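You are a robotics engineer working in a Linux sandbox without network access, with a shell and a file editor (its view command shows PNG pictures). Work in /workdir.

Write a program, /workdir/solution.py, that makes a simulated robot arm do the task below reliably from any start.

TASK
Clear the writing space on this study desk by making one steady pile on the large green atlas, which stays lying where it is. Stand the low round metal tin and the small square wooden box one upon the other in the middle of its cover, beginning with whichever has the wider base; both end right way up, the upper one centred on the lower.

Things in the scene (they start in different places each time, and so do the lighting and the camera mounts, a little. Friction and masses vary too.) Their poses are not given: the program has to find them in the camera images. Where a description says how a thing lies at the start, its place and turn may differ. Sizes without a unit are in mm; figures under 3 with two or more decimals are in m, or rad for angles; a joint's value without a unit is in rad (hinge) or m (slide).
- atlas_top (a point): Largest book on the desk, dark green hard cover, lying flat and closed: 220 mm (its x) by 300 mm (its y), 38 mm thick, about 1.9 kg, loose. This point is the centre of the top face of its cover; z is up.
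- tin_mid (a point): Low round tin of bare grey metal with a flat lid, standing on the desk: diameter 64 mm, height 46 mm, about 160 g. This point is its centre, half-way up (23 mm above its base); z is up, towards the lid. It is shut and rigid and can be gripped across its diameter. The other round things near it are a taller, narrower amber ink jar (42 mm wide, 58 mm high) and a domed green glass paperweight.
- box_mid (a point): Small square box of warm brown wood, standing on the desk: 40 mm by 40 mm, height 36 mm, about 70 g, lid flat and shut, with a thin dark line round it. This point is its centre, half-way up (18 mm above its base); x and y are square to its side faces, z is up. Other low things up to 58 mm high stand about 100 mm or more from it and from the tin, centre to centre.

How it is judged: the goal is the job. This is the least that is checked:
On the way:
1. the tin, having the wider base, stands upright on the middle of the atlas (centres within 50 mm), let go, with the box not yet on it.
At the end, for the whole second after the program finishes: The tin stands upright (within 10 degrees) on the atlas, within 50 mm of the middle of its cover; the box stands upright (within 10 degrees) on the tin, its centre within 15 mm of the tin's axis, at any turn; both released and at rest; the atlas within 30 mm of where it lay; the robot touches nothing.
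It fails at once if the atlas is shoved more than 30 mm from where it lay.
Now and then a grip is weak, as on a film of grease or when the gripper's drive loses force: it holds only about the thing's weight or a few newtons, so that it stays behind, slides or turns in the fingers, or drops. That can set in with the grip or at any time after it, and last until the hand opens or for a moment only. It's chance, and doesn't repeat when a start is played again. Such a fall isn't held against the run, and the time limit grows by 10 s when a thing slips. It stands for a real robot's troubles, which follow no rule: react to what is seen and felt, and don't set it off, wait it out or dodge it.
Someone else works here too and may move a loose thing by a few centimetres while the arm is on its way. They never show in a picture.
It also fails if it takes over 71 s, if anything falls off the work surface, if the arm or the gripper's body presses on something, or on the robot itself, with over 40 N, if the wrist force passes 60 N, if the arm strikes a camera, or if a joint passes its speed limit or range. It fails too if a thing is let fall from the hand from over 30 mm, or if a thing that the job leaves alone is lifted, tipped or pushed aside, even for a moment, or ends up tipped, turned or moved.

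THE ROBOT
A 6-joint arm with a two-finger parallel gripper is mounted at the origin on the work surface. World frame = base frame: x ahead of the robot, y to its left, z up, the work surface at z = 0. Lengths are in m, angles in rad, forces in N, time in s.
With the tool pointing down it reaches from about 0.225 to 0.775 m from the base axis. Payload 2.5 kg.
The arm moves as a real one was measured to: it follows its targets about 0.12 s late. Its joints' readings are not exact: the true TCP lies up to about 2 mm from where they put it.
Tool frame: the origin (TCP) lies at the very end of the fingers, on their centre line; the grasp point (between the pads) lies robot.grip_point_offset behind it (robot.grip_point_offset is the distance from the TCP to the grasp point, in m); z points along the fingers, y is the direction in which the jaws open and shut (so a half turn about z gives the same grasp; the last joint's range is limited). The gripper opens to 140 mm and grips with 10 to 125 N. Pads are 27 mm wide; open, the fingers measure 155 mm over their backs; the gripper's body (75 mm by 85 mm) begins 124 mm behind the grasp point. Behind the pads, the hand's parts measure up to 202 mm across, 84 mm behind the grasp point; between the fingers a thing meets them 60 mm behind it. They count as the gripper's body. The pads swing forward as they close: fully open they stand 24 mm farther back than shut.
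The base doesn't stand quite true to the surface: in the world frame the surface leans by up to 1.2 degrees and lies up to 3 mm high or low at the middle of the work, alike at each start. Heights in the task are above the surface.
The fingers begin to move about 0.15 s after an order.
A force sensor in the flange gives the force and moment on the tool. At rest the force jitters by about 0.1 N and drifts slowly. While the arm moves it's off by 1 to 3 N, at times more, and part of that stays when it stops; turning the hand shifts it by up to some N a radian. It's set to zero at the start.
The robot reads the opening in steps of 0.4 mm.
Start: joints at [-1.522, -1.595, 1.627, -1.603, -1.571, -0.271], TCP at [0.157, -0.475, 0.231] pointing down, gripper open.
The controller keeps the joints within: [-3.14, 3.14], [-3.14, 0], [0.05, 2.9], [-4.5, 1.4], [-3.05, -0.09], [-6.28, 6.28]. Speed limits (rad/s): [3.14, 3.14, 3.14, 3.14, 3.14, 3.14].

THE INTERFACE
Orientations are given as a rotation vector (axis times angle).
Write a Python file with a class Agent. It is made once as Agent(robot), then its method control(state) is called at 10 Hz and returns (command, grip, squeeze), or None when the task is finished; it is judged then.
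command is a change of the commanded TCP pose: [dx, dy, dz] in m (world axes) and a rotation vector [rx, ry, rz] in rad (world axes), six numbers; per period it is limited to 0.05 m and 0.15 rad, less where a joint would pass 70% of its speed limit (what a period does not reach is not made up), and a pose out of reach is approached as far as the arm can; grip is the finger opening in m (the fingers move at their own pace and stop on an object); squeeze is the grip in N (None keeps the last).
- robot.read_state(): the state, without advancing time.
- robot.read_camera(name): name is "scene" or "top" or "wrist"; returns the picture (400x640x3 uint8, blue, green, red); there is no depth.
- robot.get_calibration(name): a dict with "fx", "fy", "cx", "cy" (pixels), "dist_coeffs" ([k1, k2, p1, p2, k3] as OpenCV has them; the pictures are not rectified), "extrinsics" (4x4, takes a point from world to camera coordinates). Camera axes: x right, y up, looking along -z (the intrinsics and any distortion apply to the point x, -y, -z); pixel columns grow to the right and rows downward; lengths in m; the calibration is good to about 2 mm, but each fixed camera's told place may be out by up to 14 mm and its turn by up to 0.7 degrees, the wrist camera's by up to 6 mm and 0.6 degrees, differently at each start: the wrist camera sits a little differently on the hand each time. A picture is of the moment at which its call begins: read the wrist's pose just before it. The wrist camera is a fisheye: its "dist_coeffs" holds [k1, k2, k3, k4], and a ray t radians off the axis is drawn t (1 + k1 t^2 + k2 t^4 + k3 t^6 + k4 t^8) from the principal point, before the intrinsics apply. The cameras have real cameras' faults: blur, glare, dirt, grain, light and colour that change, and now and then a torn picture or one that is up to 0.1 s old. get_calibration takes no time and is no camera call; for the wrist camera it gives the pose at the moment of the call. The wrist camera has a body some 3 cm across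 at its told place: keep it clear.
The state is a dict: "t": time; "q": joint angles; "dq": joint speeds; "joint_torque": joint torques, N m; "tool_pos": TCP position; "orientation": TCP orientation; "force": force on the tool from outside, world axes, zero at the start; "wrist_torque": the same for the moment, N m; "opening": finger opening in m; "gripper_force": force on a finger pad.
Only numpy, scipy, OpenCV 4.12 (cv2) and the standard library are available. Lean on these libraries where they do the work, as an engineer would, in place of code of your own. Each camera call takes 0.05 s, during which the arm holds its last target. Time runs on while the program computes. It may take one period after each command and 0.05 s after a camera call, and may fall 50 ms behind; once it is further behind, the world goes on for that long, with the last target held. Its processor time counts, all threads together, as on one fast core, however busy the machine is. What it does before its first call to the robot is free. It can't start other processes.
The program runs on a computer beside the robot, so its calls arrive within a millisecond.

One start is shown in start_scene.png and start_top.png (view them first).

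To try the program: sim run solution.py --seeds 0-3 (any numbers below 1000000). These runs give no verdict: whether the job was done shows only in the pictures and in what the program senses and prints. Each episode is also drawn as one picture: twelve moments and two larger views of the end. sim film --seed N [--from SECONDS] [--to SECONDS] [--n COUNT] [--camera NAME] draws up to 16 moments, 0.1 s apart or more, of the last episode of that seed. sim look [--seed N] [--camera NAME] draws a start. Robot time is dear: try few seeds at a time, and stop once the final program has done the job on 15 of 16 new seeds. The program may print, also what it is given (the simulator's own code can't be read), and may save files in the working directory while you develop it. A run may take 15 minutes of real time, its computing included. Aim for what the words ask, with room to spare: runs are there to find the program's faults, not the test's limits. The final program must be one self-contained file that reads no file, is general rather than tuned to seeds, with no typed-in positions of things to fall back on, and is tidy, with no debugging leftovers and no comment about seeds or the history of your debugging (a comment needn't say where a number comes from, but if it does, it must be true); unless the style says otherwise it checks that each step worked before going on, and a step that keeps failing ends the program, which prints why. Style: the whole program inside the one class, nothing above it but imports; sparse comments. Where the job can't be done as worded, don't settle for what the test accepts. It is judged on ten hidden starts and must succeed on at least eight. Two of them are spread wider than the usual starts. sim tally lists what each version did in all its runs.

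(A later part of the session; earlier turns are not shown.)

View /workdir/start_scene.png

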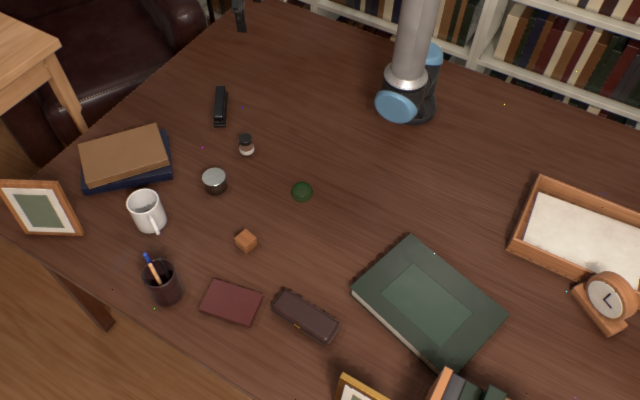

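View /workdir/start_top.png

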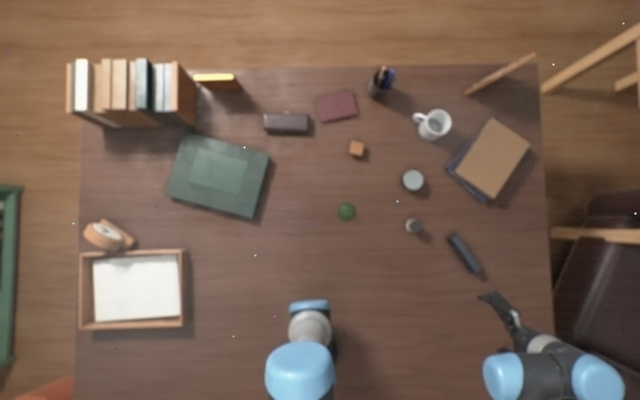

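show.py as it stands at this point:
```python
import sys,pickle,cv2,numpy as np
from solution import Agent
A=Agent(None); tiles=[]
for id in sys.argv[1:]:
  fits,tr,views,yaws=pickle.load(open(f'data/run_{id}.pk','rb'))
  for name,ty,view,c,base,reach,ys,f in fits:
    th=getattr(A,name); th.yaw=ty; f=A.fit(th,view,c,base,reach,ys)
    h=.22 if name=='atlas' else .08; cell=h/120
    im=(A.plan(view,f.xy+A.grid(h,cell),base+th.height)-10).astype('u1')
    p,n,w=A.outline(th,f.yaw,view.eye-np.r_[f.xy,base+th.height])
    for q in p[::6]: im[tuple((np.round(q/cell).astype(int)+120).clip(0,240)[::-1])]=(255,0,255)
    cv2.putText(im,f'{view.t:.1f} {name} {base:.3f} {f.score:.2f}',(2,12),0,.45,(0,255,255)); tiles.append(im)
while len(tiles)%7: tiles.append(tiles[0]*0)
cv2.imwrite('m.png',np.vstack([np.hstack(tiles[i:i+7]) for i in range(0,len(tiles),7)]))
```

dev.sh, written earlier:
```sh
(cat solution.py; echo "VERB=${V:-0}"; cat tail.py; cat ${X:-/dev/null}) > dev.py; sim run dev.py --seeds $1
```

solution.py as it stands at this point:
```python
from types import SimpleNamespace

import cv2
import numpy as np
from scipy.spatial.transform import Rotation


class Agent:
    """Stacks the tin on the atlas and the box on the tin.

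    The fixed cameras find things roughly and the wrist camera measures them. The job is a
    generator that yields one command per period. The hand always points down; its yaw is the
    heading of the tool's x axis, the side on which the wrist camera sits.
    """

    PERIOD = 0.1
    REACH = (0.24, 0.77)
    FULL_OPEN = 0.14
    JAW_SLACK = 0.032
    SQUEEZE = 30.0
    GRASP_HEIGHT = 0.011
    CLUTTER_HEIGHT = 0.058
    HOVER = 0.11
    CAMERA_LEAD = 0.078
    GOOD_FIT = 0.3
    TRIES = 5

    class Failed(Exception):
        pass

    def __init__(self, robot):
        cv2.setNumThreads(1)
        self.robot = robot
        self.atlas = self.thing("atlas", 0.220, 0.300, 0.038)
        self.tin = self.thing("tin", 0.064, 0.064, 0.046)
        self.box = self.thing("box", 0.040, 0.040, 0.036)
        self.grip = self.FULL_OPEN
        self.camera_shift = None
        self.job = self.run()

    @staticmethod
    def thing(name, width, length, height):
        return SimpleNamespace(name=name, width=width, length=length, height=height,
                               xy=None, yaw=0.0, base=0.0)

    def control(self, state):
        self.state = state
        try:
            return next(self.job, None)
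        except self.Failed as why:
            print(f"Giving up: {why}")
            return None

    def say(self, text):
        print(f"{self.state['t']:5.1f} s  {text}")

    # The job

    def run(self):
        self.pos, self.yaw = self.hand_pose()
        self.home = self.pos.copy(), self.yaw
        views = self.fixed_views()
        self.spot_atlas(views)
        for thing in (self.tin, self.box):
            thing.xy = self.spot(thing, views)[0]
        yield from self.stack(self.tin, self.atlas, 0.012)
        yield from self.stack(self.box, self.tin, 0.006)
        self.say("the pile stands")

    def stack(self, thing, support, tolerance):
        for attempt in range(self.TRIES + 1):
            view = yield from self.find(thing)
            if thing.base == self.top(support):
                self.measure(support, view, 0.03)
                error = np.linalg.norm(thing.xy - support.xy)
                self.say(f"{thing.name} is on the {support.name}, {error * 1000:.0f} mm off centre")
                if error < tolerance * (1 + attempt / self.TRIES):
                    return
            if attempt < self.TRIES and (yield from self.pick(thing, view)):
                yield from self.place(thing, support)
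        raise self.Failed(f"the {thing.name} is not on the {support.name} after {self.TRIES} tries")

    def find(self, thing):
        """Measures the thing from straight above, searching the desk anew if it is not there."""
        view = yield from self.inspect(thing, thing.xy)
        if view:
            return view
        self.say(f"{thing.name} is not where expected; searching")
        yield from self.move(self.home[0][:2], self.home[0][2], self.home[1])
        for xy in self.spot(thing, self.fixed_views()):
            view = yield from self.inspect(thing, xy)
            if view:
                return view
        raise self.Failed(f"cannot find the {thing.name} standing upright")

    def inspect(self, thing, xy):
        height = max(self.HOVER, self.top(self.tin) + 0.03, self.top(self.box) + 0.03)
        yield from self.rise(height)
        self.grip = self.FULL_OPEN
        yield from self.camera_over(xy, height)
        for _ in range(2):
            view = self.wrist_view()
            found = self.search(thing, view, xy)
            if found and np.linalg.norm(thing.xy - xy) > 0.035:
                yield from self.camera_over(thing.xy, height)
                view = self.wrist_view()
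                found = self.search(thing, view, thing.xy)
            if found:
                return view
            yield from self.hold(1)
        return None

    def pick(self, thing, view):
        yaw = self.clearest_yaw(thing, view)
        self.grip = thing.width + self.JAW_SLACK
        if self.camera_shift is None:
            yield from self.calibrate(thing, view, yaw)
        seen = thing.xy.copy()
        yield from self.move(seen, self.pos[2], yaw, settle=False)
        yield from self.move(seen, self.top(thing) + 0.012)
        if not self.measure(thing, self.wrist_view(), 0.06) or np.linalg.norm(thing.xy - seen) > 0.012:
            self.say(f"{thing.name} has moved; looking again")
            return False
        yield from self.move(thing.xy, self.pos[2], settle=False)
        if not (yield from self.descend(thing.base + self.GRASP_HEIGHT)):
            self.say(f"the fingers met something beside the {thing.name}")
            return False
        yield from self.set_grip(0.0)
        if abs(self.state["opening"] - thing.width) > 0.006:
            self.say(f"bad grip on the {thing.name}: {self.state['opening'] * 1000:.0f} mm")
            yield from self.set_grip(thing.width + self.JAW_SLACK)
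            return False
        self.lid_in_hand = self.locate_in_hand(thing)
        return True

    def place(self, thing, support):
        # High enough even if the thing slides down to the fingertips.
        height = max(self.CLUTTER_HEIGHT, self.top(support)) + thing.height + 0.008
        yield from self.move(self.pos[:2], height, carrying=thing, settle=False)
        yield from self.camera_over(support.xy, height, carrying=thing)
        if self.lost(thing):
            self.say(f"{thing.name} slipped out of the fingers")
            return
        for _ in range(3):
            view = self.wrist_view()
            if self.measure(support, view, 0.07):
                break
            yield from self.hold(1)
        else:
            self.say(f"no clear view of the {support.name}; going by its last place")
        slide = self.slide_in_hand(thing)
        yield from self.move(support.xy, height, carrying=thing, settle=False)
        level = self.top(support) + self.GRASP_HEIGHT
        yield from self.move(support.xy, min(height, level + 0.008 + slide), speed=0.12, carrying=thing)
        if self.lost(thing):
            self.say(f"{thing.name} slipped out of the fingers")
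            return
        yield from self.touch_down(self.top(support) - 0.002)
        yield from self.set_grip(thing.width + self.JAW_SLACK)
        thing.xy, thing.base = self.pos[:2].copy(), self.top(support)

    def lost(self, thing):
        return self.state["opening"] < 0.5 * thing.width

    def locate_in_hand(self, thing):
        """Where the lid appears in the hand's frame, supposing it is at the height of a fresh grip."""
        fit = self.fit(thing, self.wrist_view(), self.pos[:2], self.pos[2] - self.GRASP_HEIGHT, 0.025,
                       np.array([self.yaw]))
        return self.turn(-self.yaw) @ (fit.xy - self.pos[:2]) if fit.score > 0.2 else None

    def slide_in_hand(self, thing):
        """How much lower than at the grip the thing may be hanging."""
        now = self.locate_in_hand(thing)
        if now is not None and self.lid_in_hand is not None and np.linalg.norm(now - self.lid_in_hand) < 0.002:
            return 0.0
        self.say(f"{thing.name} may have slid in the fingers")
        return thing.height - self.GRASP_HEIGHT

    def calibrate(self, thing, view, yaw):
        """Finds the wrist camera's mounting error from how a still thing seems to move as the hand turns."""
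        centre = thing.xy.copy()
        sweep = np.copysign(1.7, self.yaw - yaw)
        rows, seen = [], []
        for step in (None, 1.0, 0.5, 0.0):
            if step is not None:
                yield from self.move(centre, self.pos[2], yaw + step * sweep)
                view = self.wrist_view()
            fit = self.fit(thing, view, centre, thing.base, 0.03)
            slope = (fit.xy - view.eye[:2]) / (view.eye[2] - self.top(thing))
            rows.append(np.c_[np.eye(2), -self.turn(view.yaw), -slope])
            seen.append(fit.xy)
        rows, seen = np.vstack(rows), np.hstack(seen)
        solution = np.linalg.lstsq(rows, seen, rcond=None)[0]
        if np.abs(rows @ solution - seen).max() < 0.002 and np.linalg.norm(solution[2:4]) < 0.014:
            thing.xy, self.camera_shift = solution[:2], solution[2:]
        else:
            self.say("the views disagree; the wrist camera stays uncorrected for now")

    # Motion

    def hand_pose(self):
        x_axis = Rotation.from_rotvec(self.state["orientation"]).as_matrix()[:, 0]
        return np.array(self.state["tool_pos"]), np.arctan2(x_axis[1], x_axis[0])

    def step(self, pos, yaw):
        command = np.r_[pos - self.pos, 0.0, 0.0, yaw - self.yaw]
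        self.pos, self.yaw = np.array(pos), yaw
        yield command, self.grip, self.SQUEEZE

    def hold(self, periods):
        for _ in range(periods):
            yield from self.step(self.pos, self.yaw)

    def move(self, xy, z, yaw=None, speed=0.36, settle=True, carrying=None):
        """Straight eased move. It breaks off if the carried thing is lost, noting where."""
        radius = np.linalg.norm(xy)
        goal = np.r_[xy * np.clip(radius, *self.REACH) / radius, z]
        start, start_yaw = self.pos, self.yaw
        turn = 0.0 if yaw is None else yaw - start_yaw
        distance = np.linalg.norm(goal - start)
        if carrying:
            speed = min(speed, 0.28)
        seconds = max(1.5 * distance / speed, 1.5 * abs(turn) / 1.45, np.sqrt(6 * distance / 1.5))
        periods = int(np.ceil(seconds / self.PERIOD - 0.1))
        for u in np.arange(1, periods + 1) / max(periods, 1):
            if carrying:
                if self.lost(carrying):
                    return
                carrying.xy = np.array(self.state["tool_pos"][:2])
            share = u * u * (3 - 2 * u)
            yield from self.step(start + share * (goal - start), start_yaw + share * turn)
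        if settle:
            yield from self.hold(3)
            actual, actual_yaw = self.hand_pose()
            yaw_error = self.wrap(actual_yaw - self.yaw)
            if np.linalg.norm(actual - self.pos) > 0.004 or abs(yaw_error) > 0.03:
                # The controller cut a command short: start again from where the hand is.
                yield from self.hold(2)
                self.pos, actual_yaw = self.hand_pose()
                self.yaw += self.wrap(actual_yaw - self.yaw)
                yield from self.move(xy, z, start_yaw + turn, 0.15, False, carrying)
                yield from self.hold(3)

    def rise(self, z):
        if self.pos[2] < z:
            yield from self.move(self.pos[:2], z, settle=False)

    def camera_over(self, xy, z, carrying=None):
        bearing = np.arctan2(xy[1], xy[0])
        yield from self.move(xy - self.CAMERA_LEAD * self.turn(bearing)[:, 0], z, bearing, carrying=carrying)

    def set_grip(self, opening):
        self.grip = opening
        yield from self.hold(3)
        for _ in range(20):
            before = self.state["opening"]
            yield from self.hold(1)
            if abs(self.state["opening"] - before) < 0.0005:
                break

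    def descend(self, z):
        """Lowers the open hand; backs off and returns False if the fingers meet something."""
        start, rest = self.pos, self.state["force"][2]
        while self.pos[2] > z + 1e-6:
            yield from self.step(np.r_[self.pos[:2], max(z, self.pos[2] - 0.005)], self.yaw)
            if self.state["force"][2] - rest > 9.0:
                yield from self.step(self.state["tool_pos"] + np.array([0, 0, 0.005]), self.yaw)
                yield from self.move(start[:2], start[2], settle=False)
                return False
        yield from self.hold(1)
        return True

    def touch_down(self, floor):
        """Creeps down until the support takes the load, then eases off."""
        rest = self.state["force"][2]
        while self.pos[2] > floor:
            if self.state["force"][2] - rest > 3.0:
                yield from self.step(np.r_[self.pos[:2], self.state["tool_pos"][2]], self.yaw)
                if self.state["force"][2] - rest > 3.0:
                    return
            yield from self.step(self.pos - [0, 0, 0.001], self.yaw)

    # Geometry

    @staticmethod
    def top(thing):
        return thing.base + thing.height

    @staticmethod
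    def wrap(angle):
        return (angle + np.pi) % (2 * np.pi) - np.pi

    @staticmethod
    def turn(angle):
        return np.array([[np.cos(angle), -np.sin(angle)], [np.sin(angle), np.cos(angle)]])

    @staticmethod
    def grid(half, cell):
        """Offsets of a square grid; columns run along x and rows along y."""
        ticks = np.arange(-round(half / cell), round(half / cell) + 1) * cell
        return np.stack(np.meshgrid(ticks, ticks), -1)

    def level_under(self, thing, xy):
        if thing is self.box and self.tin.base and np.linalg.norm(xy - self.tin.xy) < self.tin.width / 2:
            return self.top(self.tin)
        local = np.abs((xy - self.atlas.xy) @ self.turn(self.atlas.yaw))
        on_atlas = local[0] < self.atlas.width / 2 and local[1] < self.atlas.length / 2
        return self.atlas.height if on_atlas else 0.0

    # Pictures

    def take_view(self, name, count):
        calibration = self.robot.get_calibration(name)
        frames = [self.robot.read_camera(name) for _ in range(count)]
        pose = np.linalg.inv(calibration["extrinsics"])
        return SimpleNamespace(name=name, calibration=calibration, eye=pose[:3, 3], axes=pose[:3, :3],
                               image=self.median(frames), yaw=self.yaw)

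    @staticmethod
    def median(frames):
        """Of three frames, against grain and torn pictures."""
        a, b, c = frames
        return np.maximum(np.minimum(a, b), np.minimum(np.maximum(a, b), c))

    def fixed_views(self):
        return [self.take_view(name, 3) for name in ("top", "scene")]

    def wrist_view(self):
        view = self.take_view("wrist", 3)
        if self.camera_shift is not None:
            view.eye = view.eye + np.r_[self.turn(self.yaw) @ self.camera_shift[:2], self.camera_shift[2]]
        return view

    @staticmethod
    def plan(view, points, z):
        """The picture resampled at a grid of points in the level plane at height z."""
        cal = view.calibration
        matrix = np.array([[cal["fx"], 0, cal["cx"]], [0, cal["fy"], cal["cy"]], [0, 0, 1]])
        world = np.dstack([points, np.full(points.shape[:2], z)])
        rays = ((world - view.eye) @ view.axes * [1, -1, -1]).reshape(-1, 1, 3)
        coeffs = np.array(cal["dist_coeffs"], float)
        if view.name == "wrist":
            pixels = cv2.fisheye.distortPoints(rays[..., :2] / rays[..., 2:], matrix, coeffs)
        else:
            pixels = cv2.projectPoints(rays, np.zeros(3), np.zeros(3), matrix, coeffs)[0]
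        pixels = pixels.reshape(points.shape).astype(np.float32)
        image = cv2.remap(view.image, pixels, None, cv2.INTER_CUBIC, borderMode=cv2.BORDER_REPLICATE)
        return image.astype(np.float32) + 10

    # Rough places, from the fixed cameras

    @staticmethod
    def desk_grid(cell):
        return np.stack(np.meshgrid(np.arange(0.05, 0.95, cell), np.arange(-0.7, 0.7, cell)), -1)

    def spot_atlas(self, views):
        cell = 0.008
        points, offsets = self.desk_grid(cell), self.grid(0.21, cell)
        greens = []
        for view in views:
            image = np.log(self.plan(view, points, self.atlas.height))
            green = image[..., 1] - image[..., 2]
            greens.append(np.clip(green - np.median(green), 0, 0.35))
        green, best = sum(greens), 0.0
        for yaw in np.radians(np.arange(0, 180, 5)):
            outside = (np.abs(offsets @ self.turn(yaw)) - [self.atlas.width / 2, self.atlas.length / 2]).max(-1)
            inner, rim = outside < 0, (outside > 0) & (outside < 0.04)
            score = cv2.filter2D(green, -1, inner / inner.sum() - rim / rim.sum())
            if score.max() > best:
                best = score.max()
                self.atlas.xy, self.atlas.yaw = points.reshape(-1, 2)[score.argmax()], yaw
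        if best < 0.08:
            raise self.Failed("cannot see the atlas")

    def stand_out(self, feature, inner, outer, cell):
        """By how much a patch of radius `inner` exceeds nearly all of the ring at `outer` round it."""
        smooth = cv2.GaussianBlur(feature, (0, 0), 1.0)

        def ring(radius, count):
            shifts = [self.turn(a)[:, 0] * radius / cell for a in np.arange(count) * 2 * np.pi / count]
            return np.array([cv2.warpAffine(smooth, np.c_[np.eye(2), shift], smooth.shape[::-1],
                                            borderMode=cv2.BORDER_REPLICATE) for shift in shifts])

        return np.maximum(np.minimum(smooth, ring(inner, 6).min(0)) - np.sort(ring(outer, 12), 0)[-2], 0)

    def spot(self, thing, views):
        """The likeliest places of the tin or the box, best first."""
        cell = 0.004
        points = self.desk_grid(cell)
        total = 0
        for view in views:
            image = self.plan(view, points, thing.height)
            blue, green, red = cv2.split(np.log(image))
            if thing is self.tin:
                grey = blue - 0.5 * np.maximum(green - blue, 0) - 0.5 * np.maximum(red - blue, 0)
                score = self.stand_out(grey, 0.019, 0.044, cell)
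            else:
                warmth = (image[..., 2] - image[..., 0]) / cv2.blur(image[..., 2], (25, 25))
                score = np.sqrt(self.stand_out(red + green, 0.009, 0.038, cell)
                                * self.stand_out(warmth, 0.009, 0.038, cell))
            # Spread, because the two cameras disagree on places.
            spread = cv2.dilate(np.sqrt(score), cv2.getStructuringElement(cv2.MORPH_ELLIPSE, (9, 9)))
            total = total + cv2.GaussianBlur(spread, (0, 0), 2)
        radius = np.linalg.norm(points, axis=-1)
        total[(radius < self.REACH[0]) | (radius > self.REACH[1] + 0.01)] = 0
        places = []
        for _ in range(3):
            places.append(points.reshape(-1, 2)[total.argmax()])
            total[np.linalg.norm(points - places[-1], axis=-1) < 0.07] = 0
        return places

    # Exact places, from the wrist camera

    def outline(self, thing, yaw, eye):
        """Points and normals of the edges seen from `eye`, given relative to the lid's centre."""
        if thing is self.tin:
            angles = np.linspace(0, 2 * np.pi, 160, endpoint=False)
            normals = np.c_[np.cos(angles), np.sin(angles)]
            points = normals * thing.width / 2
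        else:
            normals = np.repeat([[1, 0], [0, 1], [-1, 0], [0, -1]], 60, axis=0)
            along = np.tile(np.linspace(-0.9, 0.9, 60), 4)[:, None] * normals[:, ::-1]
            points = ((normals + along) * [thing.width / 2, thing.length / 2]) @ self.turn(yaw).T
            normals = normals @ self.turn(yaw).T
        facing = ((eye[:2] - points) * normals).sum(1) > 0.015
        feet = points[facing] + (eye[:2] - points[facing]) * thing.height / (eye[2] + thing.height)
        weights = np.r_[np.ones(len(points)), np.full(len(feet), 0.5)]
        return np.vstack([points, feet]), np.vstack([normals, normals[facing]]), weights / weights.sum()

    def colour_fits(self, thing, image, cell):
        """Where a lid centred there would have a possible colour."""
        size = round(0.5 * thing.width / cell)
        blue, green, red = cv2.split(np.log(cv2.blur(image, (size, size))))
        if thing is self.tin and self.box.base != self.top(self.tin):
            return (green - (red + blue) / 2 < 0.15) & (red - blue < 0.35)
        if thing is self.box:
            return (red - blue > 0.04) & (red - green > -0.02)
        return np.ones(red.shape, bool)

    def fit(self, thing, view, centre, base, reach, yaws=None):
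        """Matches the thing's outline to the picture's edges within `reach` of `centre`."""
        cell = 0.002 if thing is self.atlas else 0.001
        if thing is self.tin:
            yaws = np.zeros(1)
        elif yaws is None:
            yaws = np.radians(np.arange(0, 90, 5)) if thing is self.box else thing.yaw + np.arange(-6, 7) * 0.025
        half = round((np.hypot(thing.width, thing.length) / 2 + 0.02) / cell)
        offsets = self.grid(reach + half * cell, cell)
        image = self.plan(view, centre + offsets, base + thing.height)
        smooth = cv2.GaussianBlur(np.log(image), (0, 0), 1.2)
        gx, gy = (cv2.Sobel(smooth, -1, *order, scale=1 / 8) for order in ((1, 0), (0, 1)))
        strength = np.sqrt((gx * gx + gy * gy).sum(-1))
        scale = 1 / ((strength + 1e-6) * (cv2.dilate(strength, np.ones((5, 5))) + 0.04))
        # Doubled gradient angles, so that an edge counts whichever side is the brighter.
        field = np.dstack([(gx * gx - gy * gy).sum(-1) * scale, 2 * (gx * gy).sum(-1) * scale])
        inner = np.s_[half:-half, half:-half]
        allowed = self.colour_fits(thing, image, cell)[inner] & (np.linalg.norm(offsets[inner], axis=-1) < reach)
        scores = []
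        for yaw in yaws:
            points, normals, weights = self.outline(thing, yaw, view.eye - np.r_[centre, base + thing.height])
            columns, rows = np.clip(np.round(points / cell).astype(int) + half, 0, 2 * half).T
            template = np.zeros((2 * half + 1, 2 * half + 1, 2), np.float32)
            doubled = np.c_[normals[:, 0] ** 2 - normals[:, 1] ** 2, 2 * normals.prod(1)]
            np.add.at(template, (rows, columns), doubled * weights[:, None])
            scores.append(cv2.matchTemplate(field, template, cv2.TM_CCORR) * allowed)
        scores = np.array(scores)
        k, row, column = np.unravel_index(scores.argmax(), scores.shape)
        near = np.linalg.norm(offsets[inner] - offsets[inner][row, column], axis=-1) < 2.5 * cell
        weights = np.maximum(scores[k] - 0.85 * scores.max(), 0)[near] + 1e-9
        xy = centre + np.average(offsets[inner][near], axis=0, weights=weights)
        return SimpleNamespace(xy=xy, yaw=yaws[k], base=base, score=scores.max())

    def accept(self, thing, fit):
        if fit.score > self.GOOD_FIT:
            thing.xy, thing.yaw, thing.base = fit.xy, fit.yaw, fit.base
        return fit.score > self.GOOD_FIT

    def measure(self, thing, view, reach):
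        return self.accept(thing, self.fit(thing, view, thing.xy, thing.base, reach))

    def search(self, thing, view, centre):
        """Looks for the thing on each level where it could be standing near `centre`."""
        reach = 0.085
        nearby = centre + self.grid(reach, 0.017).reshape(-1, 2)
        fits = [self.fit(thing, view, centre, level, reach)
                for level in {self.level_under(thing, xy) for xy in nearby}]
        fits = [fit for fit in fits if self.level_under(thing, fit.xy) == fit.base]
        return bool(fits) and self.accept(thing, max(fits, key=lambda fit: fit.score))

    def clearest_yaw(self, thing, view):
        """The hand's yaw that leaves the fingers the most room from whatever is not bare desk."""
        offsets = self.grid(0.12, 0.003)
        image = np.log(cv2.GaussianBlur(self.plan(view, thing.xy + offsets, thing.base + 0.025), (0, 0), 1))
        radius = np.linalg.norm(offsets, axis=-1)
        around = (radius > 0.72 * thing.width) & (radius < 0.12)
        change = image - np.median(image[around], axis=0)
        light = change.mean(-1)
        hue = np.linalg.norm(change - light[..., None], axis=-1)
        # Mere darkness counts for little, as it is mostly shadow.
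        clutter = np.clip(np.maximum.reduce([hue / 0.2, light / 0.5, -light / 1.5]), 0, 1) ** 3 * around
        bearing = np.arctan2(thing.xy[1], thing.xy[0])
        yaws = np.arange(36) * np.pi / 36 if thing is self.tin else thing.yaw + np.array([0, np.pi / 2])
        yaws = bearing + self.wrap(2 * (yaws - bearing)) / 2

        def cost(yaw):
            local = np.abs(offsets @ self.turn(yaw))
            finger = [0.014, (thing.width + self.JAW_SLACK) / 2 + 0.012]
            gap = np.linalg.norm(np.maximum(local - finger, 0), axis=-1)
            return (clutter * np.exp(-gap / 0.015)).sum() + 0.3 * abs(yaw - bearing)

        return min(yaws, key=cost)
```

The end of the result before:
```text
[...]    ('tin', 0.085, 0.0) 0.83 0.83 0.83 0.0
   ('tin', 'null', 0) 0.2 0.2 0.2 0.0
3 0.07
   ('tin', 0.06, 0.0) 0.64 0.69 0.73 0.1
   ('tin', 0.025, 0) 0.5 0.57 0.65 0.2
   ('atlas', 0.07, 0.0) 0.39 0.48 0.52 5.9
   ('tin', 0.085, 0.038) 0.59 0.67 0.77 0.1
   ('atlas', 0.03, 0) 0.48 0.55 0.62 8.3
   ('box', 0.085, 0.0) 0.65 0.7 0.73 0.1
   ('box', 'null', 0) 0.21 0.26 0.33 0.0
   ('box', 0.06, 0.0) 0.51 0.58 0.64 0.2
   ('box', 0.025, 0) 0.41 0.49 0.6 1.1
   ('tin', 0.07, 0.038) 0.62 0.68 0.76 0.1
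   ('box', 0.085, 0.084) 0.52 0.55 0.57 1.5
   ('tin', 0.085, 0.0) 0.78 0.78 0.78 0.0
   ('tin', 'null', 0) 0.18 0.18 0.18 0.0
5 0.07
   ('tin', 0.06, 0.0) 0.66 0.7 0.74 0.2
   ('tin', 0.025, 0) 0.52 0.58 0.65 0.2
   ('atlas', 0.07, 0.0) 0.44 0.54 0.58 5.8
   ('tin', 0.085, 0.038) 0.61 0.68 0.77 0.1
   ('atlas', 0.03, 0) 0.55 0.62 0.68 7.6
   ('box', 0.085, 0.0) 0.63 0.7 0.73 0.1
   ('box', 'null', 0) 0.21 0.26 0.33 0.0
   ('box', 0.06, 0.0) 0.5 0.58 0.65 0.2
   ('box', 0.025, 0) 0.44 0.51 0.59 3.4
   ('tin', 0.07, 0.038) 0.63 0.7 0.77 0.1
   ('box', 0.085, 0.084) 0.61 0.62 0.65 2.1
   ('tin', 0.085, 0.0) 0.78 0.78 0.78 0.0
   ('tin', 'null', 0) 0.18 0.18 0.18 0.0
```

```bash
cd /workdir; python3 - <<'E'
s=open('solution.py').read()
s=s.replace('''        smooth = cv2.GaussianBlur(np.log(image), (0, 0), 1.2)
''','''        smooth = cv2.GaussianBlur(np.log(image), (0, 0), 1.2)
        smooth += 3 * (smooth - smooth.mean(-1, keepdims=True))  # hue outweighs light and shade
''').replace("GOOD_FIT = 0.3","GOOD_FIT = 0.42").replace("cell = 0.002 if thing is self.atlas","cell = 0.004 if thing is self.atlas")
s=s.replace("        return SimpleNamespace(xy=xy, yaw=yaws[k], base","""        by_yaw = np.maximum(scores.max((1, 2)) - 0.9 * scores.max(), 0) + 1e-9
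        yaw = yaws[k] + np.average(self.wrap(4 * (yaws - yaws[k])) / 4, weights=by_yaw)
        return SimpleNamespace(xy=xy, yaw=yaw, base""")
open('solution.py','w').write(s)
E
cat > drop.py <<'E'
_B2=Agent
class Agent(_B2):
    def __init__(s,r):
        super().__init__(r); s.rng=np.random.default_rng(int(s.id,16)); s.at=None; s.n={'tin':0,'box':0}
    def place(s,thing,support):
        s.n[thing.name]+=1
        if s.n[thing.name]<=1:
            s.at=s.state['t']+s.rng.uniform(.2,4.2); s.w=thing.width; print('   inject',thing.name,round(s.at,1))
        return (yield from super().place(thing,support))
    def control(s,st):
        o=super().control(st)
        if o is not None and s.at is not None and s.at<st['t']<s.at+.35: o=(o[0],s.w+.001,o[2])
        return o
E
X=drop.py sh dev.sh 20-22
```

```text
seed 20: ran (57.43 s, 0.63 s of it while the program computed)
  peaks (forces smoothed over 0.04 s; joint_speed as a share of its limit): {'wrist_N': 15.22, 'joint_speed': 0.49}; upsets: ['tin was moved 26 mm at 1.5 s']
  printed:
       inject tin 10.1
     10.8 s  tin slipped out of the fingers
     17.9 s  tin slipped out of the fingers
          touch from 0.0570 at [0.5538 0.2281 0.0437] f [-3.2 -4.3  3.4]
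     33.6 s  tin is on the atlas, 3 mm off centre
       inject box 43.8
     44.5 s  box slipped out of the fingers
          touch from 0.1030 at [0.5537 0.2285 0.0948] f [-5.  -5.  11.6]
     55.6 s  box is on the tin, 3 mm off centre
     55.6 s  the pile stands
    id 1f3bd1 shift [ 1.  -0.5 -5.8]
seed 21: ran (50.78 s, 0.33 s of it while the program computed)
  peaks (forces smoothed over 0.04 s; joint_speed as a share of its limit): {'wrist_N': 13.19, 'joint_speed': 0.45}
  printed:
       inject tin 11.5
     12.2 s  tin slipped out of the fingers
          touch from 0.0570 at [0.4574 0.2508 0.0452] f [-4.8  0.4 12.4]
     26.0 s  tin is on the atlas, 0 mm off centre
       inject box 33.1
     33.8 s  box slipped out of the fingers
          touch from 0.1030 at [0.4576 0.252  0.0904] f [-2.7 -0.4  9.8]
     48.9 s  box is on the tin, 1 mm off centre
     48.9 s  the pile stands
    id 20ea0a shift [-1.7  1.  -5.8]
seed 22: ran (54.27 s, 0.52 s of it while the program computed)
  peaks (forces smoothed over 0.04 s; joint_speed as a share of its limit): {'wrist_N': 10.4, 'joint_speed': 0.58}
  printed:
       inject tin 13.7
     14.4 s  tin slipped out of the fingers
     16.3 s  tin is on the atlas, 43 mm off centre
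     21.2 s  tin may have slid in the fingers
          touch from 0.0920 at [0.5723 0.2885 0.049 ] f [-1.2 -1.1  7.2]
     29.1 s  tin is on the atlas, 1 mm off centre
       inject box 37.0
     37.8 s  box slipped out of the fingers
     45.6 s  box may have slid in the fingers
          touch from 0.1280 at [0.5717 0.2893 0.0935] f [ 0.  -0.2  8.6]
     52.4 s  box is on the tin, 0 mm off centre
     52.4 s  the pile stands
    id d0bfc1 shift [2.  0.8 0.5]
seed 20 drawn, picture: /workdir/pics/film_31_20.png
seed 21 drawn, picture: /workdir/pics/film_31_21.png
seed 22 drawn, picture: /workdir/pics/film_31_22.png
3 run
```

```bash
cd /workdir; python3 show.py 1f3bd1 d0bfc1;python3 -c "
import pickle,numpy as np
np.set_printoptions(precision=4,suppress=True,linewidth=200,threshold=100000)
tr=pickle.load(open('data/run_1f3bd1.pk','rb'))[1]
for a,b in((14,19),): print(tr[(tr[:,0]>a)&(tr[:,0]<b)][:,[0,1,2,3,6,7,8,9,10,11,12]])"
```

View /workdir/m.png

```text
[[14.0167  0.5185 -0.2931  0.1101  0.11   -2.6289 -3.4769 -0.8504  0.0959  0.      0.096 ]
 [14.1167  0.5252 -0.2969  0.11    0.11   -3.1967 -3.195  -0.7631  0.0959  0.      0.096 ]
 [14.2167  0.5318 -0.3007  0.11    0.11   -3.5556 -5.1688  0.1294  0.0959  0.      0.096 ]
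 [14.3167  0.538  -0.3044  0.11    0.11   -2.9213 -4.2596  0.4153  0.0959  0.      0.096 ]
 [14.4167  0.5437 -0.3076  0.11    0.11   -2.1807 -5.1563  0.342   0.0959  0.      0.096 ]
 [14.5167  0.5486 -0.3104  0.11    0.11   -2.672  -5.1596 -0.5026  0.0959  0.      0.096 ]
 [14.6167  0.5525 -0.3127  0.11    0.11   -2.5033 -6.3035 -0.1528  0.0959  0.      0.096 ]
 [14.7167  0.555  -0.3141  0.11    0.1046 -1.6674 -6.0006  0.6707  0.0959  0.      0.096 ]
 [14.8167  0.5563 -0.3149  0.1092  0.0917 -2.6615 -6.3658  0.9722  0.0959  0.      0.096 ]
 [14.9167  0.5567 -0.3151  0.1039  0.0763 -2.2594 -6.2805  1.4228  0.0959  0.      0.096 ]
 [15.0167  0.5568 -0.3152  0.0928  0.0634 -1.8523 -6.4372  0.8031  0.0959  0.      0.096 ]
 [15.1167  0.5567 -0.3151  0.0787  0.058  -2.8001 -7.1509 -0.0388  0.0959  0.      0.096 ]
 [15.2167  0.5565 -0.3149  0.0664  0.058  -2.0093 -6.7896 -0.4269  0.0959  0.      0.096 ]
 [15.3167  0.5564 -0.3149  0.0599  0.058  -1.9545 -6.1644 -0.3726  0.0959  0.      0.096 ]
 [15.4167  0.5565 -0.315   0.0583  0.058  -1.7798 -6.1466  0.2159  0.0959  0.      0.096 ]
 [15.5167  0.5565 -0.315   0.058   0.058  -2.2162 -6.2558  0.3519  0.0959  0.      0.096 ]
 [15.7667  0.5566 -0.3151  0.058   0.053  -2.1058 -6.0594  0.5567  0.0959  0.      0.096 ]
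 [15.8667  0.5567 -0.3155  0.0573  0.048  -2.2103 -6.0603  1.0445  0.0959  0.      0.096 ]
 [15.9667  0.5567 -0.3155  0.0535  0.043  -1.6917 -6.4811  1.0316  0.0959  0.      0.096 ]
 [16.0667  0.5566 -0.3155  0.0486  0.038  -1.9542 -5.4639 -0.1718  0.0959  0.      0.096 ]
 [16.1667  0.5566 -0.3155  0.0437  0.033  -1.4654 -6.0101 -0.3485  0.0959  0.      0.096 ]
 [16.2667  0.5566 -0.3155  0.0387  0.028  -1.9468 -6.151   0.5956  0.0959  0.      0.096 ]
 [16.3667  0.5566 -0.3155  0.0337  0.023  -1.487  -6.7807  0.0423  0.0959  0.      0.096 ]
 [16.4667  0.5566 -0.3155  0.0287  0.018  -2.1457 -6.5054  0.0777  0.0959  0.      0.096 ]
 [16.5667  0.5566 -0.3155  0.0237  0.013  -1.3911 -6.7026  0.6859  0.0959  0.      0.096 ]
 [16.6667  0.5566 -0.3155  0.0187  0.011  -1.2031 -5.9508  0.0917  0.0959  0.      0.096 ]
 [16.7667  0.5565 -0.3154  0.0141  0.011  -1.622  -6.342  -0.0645  0.0959  0.      0.096 ]
 [16.8667  0.5565 -0.3154  0.0117  0.011  -2.0364 -6.8272 -0.1832  0.0959  0.      0.    ]
 [16.9667  0.5566 -0.3154  0.0111  0.011  -1.7959 -6.7299  0.1508  0.0959  0.      0.    ]
 [17.0667  0.5566 -0.3155  0.011   0.011  -1.838  -6.752   0.1694  0.0862  0.      0.    ]
 [17.1667  0.5566 -0.3155  0.0111  0.011  -5.0637 -3.5128  9.9999  0.0627 28.889   0.    ]
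 [17.2667  0.5567 -0.3156  0.0113  0.0166 -2.1856 -6.2428  2.5839  0.0627 31.6965  0.    ]
 [17.5167  0.5565 -0.3154  0.0119  0.031  -2.2252 -6.5509 -2.4479  0.0634 15.251   0.    ]
 [17.6167  0.5563 -0.3152  0.0172  0.0508 -1.1443 -6.9612 -2.1109  0.0634 13.5403  0.    ]
 [17.7167  0.5564 -0.3153  0.03    0.0722 -1.7874 -6.7082 -1.8841  0.0634 10.0612  0.    ]
 [17.8167  0.5566 -0.3155  0.0484  0.092   1.5503 -9.4159  1.2053  0.0593  0.6668  0.    ]
 [17.9167  0.5568 -0.3156  0.069   0.0966 -1.2711 -6.413  -0.4349  0.0194  0.      0.    ]
 [18.0167  0.557  -0.3158  0.0869  0.1053 -2.4792 -6.5383  1.2982  0.      0.      0.    ]
 [18.1167  0.5568 -0.3156  0.0959  0.11   -1.8893 -6.5718  0.0459  0.      0.      0.    ]
 [18.2167  0.5567 -0.3155  0.1035  0.11   -1.9746 -6.6492  0.7184  0.      0.      0.14  ]
 [18.3167  0.5566 -0.3155  0.1085  0.11   -1.8386 -6.6458  0.5881  0.      0.      0.14  ]
 [18.4167  0.5556 -0.3149  0.1098  0.11   -2.1935 -6.4718 -0.1055  0.0101  0.      0.14  ]
 [18.5167  0.5533 -0.3136  0.1099  0.11   -1.8206 -6.4513  0.849   0.0347  0.      0.14  ]
 [18.6167  0.5498 -0.3116  0.11    0.11   -1.5898 -5.247   0.3175  0.0597  0.      0.14  ]
 [18.7167  0.5452 -0.309   0.11    0.11   -2.2897 -6.1211  0.6219  0.085   0.      0.14  ]
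 [18.8167  0.5396 -0.3059  0.11    0.11   -2.3575 -5.7086  0.027   0.11    0.      0.14  ]
 [18.9167  0.5335 -0.3024  0.11    0.11   -2.1138 -4.8618  0.0822  0.135   0.      0.14  ]]
```

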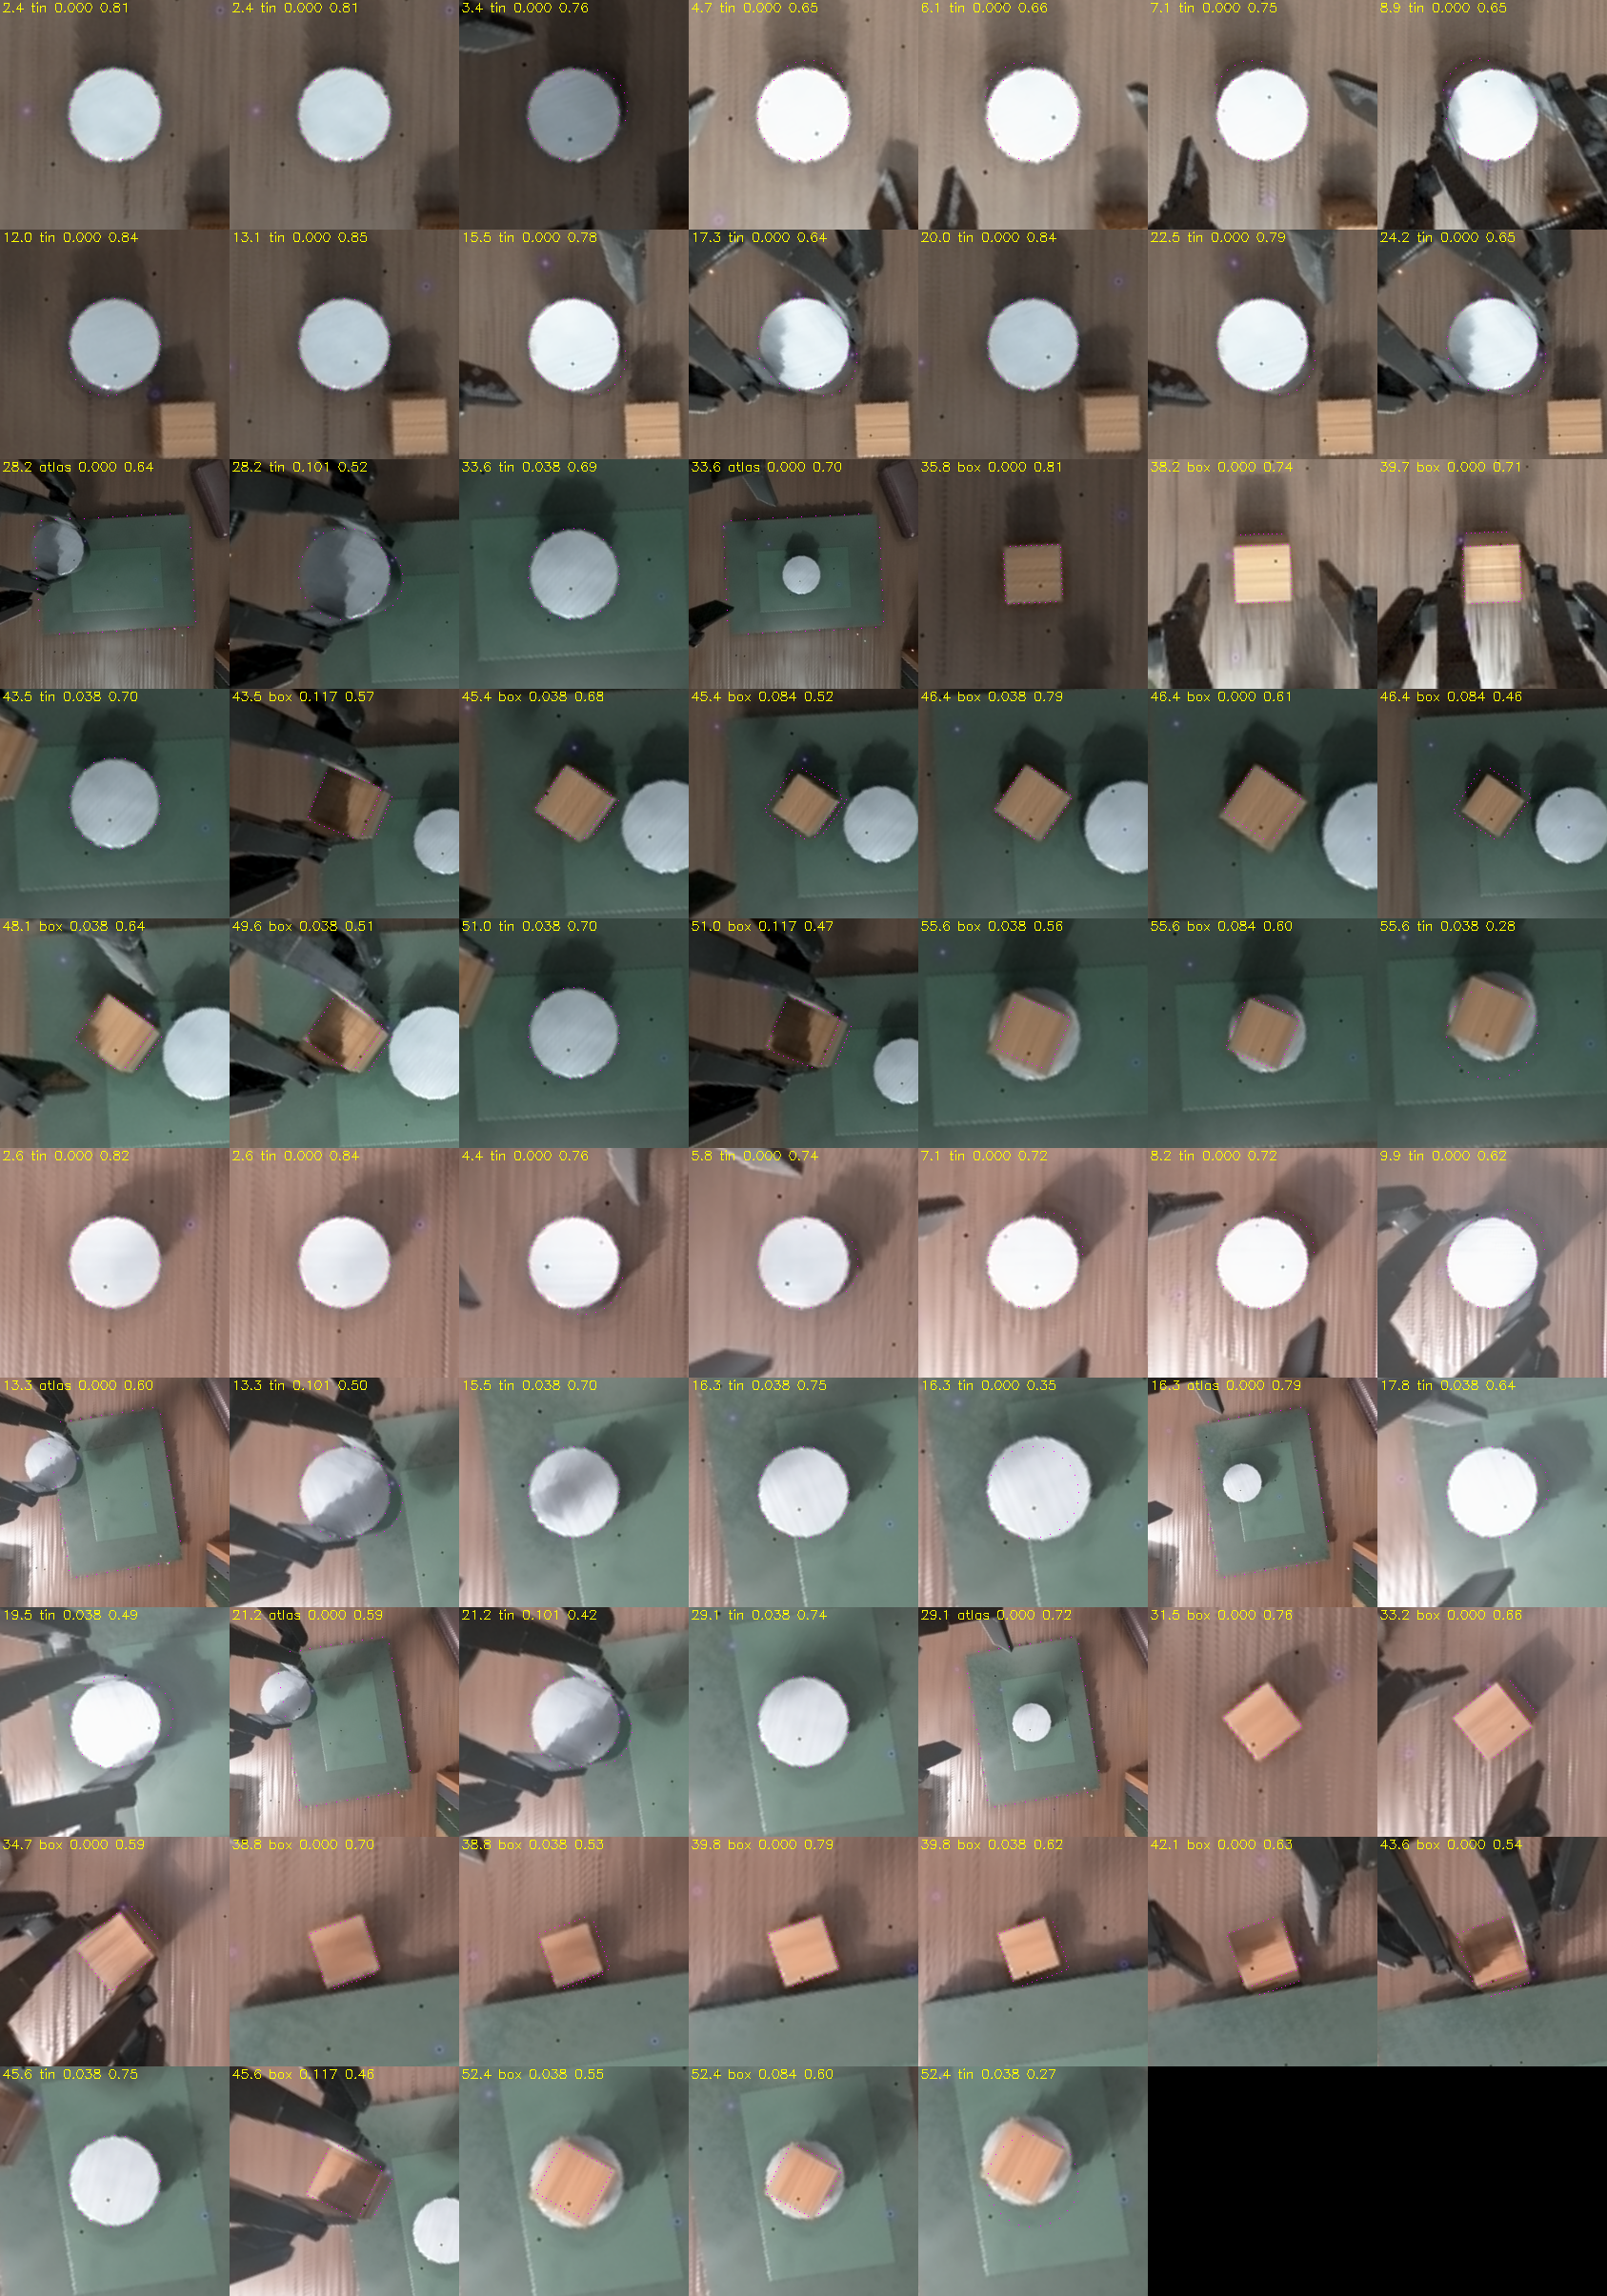

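```bash
cd /workdir; python3 - <<'E'
s=open('solution.py').read()
def R(a,b):
    global s
    assert s.count(a)==1,a
    s=s.replace(a,b)
R("SQUEEZE = 30.0","SQUEEZE = 20.0")
R("GOOD_FIT = 0.42","GOOD_FIT = 0.45")
R("(0.24, 0.77)","(0.24, 0.775)")
R("        self.lid_in_hand = self.locate_in_hand(thing)\n","")
a=s.index("    def locate_in_hand");b=s.index("    def calibrate")
s=s[:a]+'''    def slide_in_hand(self, thing, view):
        """How much lower than at the grip the thing may hang, going by where its lid appears."""
        base = self.pos[2] - self.GRASP_HEIGHT
        fit = self.fit(thing, view, self.pos[:2], base, 0.025, np.array([self.yaw]))
        most = thing.height - self.GRASP_HEIGHT
        if fit.score < 0.3:
            return most
        depth = view.eye[2] - base - thing.height
        return min(most, np.linalg.norm(fit.xy - self.pos[:2]) * depth / self.CAMERA_LEAD)

'''+s[b:]
R("slide = self.slide_in_hand(thing)","slide, rest = self.slide_in_hand(thing, view), self.state[\"force\"][2]")
R("level + 0.008 + slide","level + 0.006 + slide")
R("self.touch_down(self.top(support) - 0.002)","self.touch_down(self.top(support) - 0.004, rest)")
R('''floor):
        """Creeps down until the support takes the load, then eases off."""
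        rest = self.state["force"][2]
''','''floor, rest):
        """Creeps down until the support takes the load."""
''')
R('''                carrying.xy = np.array(self.state["tool_pos"][:2])
''','''                if self.state["opening"] > carrying.width - 0.003:
                    carrying.xy = np.array(self.state["tool_pos"][:2])
''')
R('''            finger = [0.014, (thing.width + self.JAW_SLACK) / 2 + 0.012]
            gap = np.linalg.norm(np.maximum(local - finger, 0), axis=-1)
            return (clutter * np.exp(-gap / 0.015)).sum() + 0.3 * abs(yaw - bearing)
''','''            span = (thing.width + self.JAW_SLACK) / 2
            fingers, knuckles = (np.exp(-np.linalg.norm(np.maximum(local - extent, 0), axis=-1) / 0.015)
                                 for extent in ([0.014, span + 0.012], [0.02, span + 0.045]))
            return (clutter * (fingers + 0.15 * knuckles)).sum() + 0.3 * abs(yaw - bearing)
''')
open('solution.py','w').write(s)
E
cat > edge.py <<'E'
_B2=Agent
class Agent(_B2):
    """drop once at an awkward place"""
    def __init__(s,r):
        super().__init__(r); s.done=False
    def place(s,thing,support):
        if thing.name==WHO and not s.done:
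            s.done=True
            h=max(.058,s.top(support))+thing.height+.008
            yield from s.move(s.pos[:2],h)
            if WHERE=='rim': xy=s.tin.xy+np.array([0,-.036])
            else:
                xy=s.atlas.xy.copy(); d=(thing.xy-xy); d/=np.linalg.norm(d)
                while s.level_under(s.tin,xy)>0: xy=xy+d*.001
                xy=xy+d*.006
            yield from s.move(xy,h-.02)
            s.grip=thing.width+.001; yield from s.hold(5); s.grip=0; yield from s.hold(6); thing.xy=xy; return
        return (yield from super().place(thing,support))
E
for c in "box rim 30" "box edge 31" "tin edge 32"; do set -- $c; (echo "WHO='$1';WHERE='$2'"; cat edge.py) > x.py; V=1 X=x.py sh dev.sh $3 | tail -32; done
```

```text
  printed:
          fit 2.8 tin base 0.000 r 0.085 -> [424.  -86.9] 0 s=0.84 cpu 0.04
          fit 2.8 tin base 0.000 r 0.03 -> [424.1 -86.9] 0 s=0.84 cpu 0.02
          fit 3.8 tin base 0.000 r 0.03 -> [424.1 -87.6] 0 s=0.78 cpu 0.02
          fit 5.2 tin base 0.000 r 0.03 -> [425.6 -86.6] 0 s=0.74 cpu 0.02
          fit 6.5 tin base 0.000 r 0.03 -> [427.4 -86.9] 0 s=0.72 cpu 0.02
          fit 7.6 tin base 0.000 r 0.06 -> [425.5 -88.3] 0 s=0.70 cpu 0.03
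          fit 12.5 atlas base 0.000 r 0.07 -> [452.  165.8] 13 s=0.67 cpu 0.05
          fit 12.5 tin base 0.101 r 0.025 -> [376.7 137.4] 0 s=0.62 cpu 0.02
          touch from 0.0552 at [0.4525 0.1659 0.0465] f [-4.3 -1.5 13.8]
          fit 17.4 tin base 0.038 r 0.085 -> [453.2 166.4] 0 s=0.80 cpu 0.04
          fit 17.4 atlas base 0.000 r 0.03 -> [451.6 165.9] 13 s=0.81 cpu 0.04
     17.4 s  tin is on the atlas, 2 mm off centre
          fit 19.6 box base 0.000 r 0.085 -> [ 617.5 -298.6] 20 s=0.73 cpu 0.16
          fit 21.6 box base 0.000 r 0.06 -> [ 616.1 -300.2] 21 s=0.65 cpu 0.12
          fit 28.6 box base 0.038 r 0.085 -> [441.5  49.8] 77 s=0.68 cpu 0.15
          fit 28.6 box base 0.084 r 0.085 -> [442.8  66. ] 78 s=0.55 cpu 0.15
          fit 29.8 box base 0.000 r 0.085 -> [437.4  48.9] 77 s=0.57 cpu 0.17
          fit 29.8 box base 0.084 r 0.085 -> [441.1  46.8] 77 s=0.51 cpu 0.16
          fit 29.8 box base 0.038 r 0.085 -> [441.1  49.5] 78 s=0.73 cpu 0.16
          fit 32.1 box base 0.038 r 0.06 -> [441.7  49. ] 78 s=0.64 cpu 0.13
          fit 35.7 tin base 0.038 r 0.07 -> [453.2 166.7] 0 s=0.79 cpu 0.03
          fit 35.7 box base 0.117 r 0.025 -> [380.2 138.8] 20 s=0.50 cpu 0.01
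          touch from 0.1028 at [0.4536 0.1667 0.0939] f [-2.  -1.9  9.2]
          fit 40.1 box base 0.038 r 0.085 -> [449.5 169.2] 20 s=0.51 cpu 0.15
          fit 40.1 box base 0.084 r 0.085 -> [452.7 166.3] 20 s=0.63 cpu 0.15
          fit 40.1 tin base 0.038 r 0.03 -> [453.3 167.1] 0 s=0.71 cpu 0.01
     40.1 s  box is on the tin, 1 mm off centre
     40.1 s  the pile stands
    id 97a80b shift [ 2.3 -1.1  1.2]
seed 30 drawn, picture: /workdir/pics/film_32_30.png
1 run
          fit 6.3 tin base 0.000 r 0.03 -> [ 411.  -163.3] 0 s=0.74 cpu 0.01
          fit 7.5 tin base 0.000 r 0.06 -> [ 416.1 -160.8] 0 s=0.77 cpu 0.03
          fit 11.9 atlas base 0.000 r 0.07 -> [617.7  53.8] 141 s=0.62 cpu 0.05
          fit 11.9 tin base 0.101 r 0.025 -> [548.7  46.9] 0 s=0.59 cpu 0.02
          touch from 0.0584 at [0.618  0.0538 0.0467] f [-5.2  0.2  9.7]
          fit 17.1 tin base 0.038 r 0.085 -> [618.7  54.5] 0 s=0.75 cpu 0.04
          fit 17.1 tin base 0.000 r 0.085 -> [618.7  60.5] 0 s=0.34 cpu 0.04
          fit 17.1 atlas base 0.000 r 0.03 -> [618.2  54.5] 141 s=0.77 cpu 0.04
     17.1 s  tin is on the atlas, 1 mm off centre
          fit 18.4 box base 0.000 r 0.085 -> [ 670.6 -150.3] 15 s=0.74 cpu 0.16
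          fit 18.4 box base 0.038 r 0.085 -> [ 668.9 -153.7] 14 s=0.51 cpu 0.17
          fit 20.8 box base 0.000 r 0.06 -> [ 670.9 -150.1] 13 s=0.70 cpu 0.14
          fit 27.1 box base 0.000 r 0.085 -> [721.8 -95.1] 28 s=0.22 cpu 0.16
          fit 27.1 box base 0.038 r 0.085 -> [ 729.8 -122.4] 29 s=0.36 cpu 0.17
          fit 27.5 box base 0.000 r 0.085 -> [722.5 -94.9] 27 s=0.21 cpu 0.16
          fit 27.5 box base 0.038 r 0.085 -> [ 729.8 -122.3] 28 s=0.36 cpu 0.16
     27.9 s  box is not where expected; searching
          fit 34.0 box base 0.000 r 0.085 -> [ 748.7 -133.2] 28 s=0.72 cpu 0.14
          fit 34.0 box base 0.038 r 0.085 -> [ 752.7 -135. ] 28 s=0.50 cpu 0.14
          fit 36.2 box base 0.000 r 0.06 -> [ 749.1 -133.4] 28 s=0.68 cpu 0.13
          fit 40.2 tin base 0.038 r 0.07 -> [618.7  54.6] 0 s=0.77 cpu 0.03
          fit 40.2 box base 0.117 r 0.025 -> [541.6  48.9] 5 s=0.57 cpu 0.01
          touch from 0.1044 at [0.6193 0.0545 0.0931] f [-3.3 -0.5 11.4]
          fit 44.9 box base 0.038 r 0.085 -> [619.7  57.5] 5 s=0.52 cpu 0.15
          fit 44.9 box base 0.000 r 0.085 -> [621.7  56.6] 6 s=0.40 cpu 0.14
          fit 44.9 box base 0.084 r 0.085 -> [619.5  54.1] 5 s=0.57 cpu 0.15
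          fit 44.9 tin base 0.038 r 0.03 -> [618.9  54.4] 0 s=0.66 cpu 0.01
     44.9 s  box is on the tin, 1 mm off centre
     44.9 s  the pile stands
    id 68671f shift [-2.5  5.2 -2.4]
seed 31 drawn, picture: /workdir/pics/film_33_31.png
1 run
seed 32: ran (28.9 s, 0.15 s of it while the program computed)
  peaks (forces smoothed over 0.04 s; joint_speed as a share of its limit): {'wrist_N': 3.45, 'joint_speed': 0.43}
  printed:
          fit 3.0 tin base 0.000 r 0.085 -> [ 588.9 -127.2] 0 s=0.84 cpu 0.04
          fit 3.0 tin base 0.000 r 0.03 -> [ 588.9 -127.2] 0 s=0.84 cpu 0.02
          fit 4.2 tin base 0.000 r 0.03 -> [ 589.3 -126.7] 0 s=0.69 cpu 0.02
          fit 5.5 tin base 0.000 r 0.03 -> [ 587.6 -126.6] 0 s=0.76 cpu 0.02
          fit 6.9 tin base 0.000 r 0.03 -> [ 586.7 -127.8] 0 s=0.77 cpu 0.02
          fit 8.0 tin base 0.000 r 0.06 -> [ 588.2 -128.7] 0 s=0.74 cpu 0.03
          fit 14.7 tin base 0.000 r 0.085 -> [483.6 128.7] 0 s=0.33 cpu 0.04
          fit 14.7 tin base 0.038 r 0.085 -> [490.  120.5] 0 s=0.27 cpu 0.04
          fit 14.9 tin base 0.000 r 0.085 -> [483.2 128.5] 0 s=0.31 cpu 0.04
          fit 14.9 tin base 0.038 r 0.085 -> [490.  120.5] 0 s=0.26 cpu 0.04
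     15.2 s  tin is not where expected; searching
          fit 21.7 tin base 0.000 r 0.085 -> [487.1 120.2] 0 s=0.32 cpu 0.04
          fit 21.7 tin base 0.038 r 0.085 -> [486.5 115.6] 0 s=0.26 cpu 0.04
          fit 21.9 tin base 0.000 r 0.085 -> [487. 120.] 0 s=0.33 cpu 0.04
          fit 21.9 tin base 0.038 r 0.085 -> [486.6 115.7] 0 s=0.26 cpu 0.04
          fit 25.0 tin base 0.000 r 0.085 -> [ 537.1 -516.4] 0 s=0.15 cpu 0.04
          fit 25.2 tin base 0.000 r 0.085 -> [ 537.2 -516.4] 0 s=0.15 cpu 0.04
          fit 26.8 tin base 0.000 r 0.085 -> [ 403.2 -440.8] 0 s=0.15 cpu 0.04
          fit 27.1 tin base 0.000 r 0.085 -> [ 403.  -440.2] 0 s=0.16 cpu 0.04
    Giving up: cannot find the tin standing upright
    id e02560 shift [-0.1 -1.5 -3.5]
seed 32 drawn, picture: /workdir/pics/film_34_32.png
1 run
```

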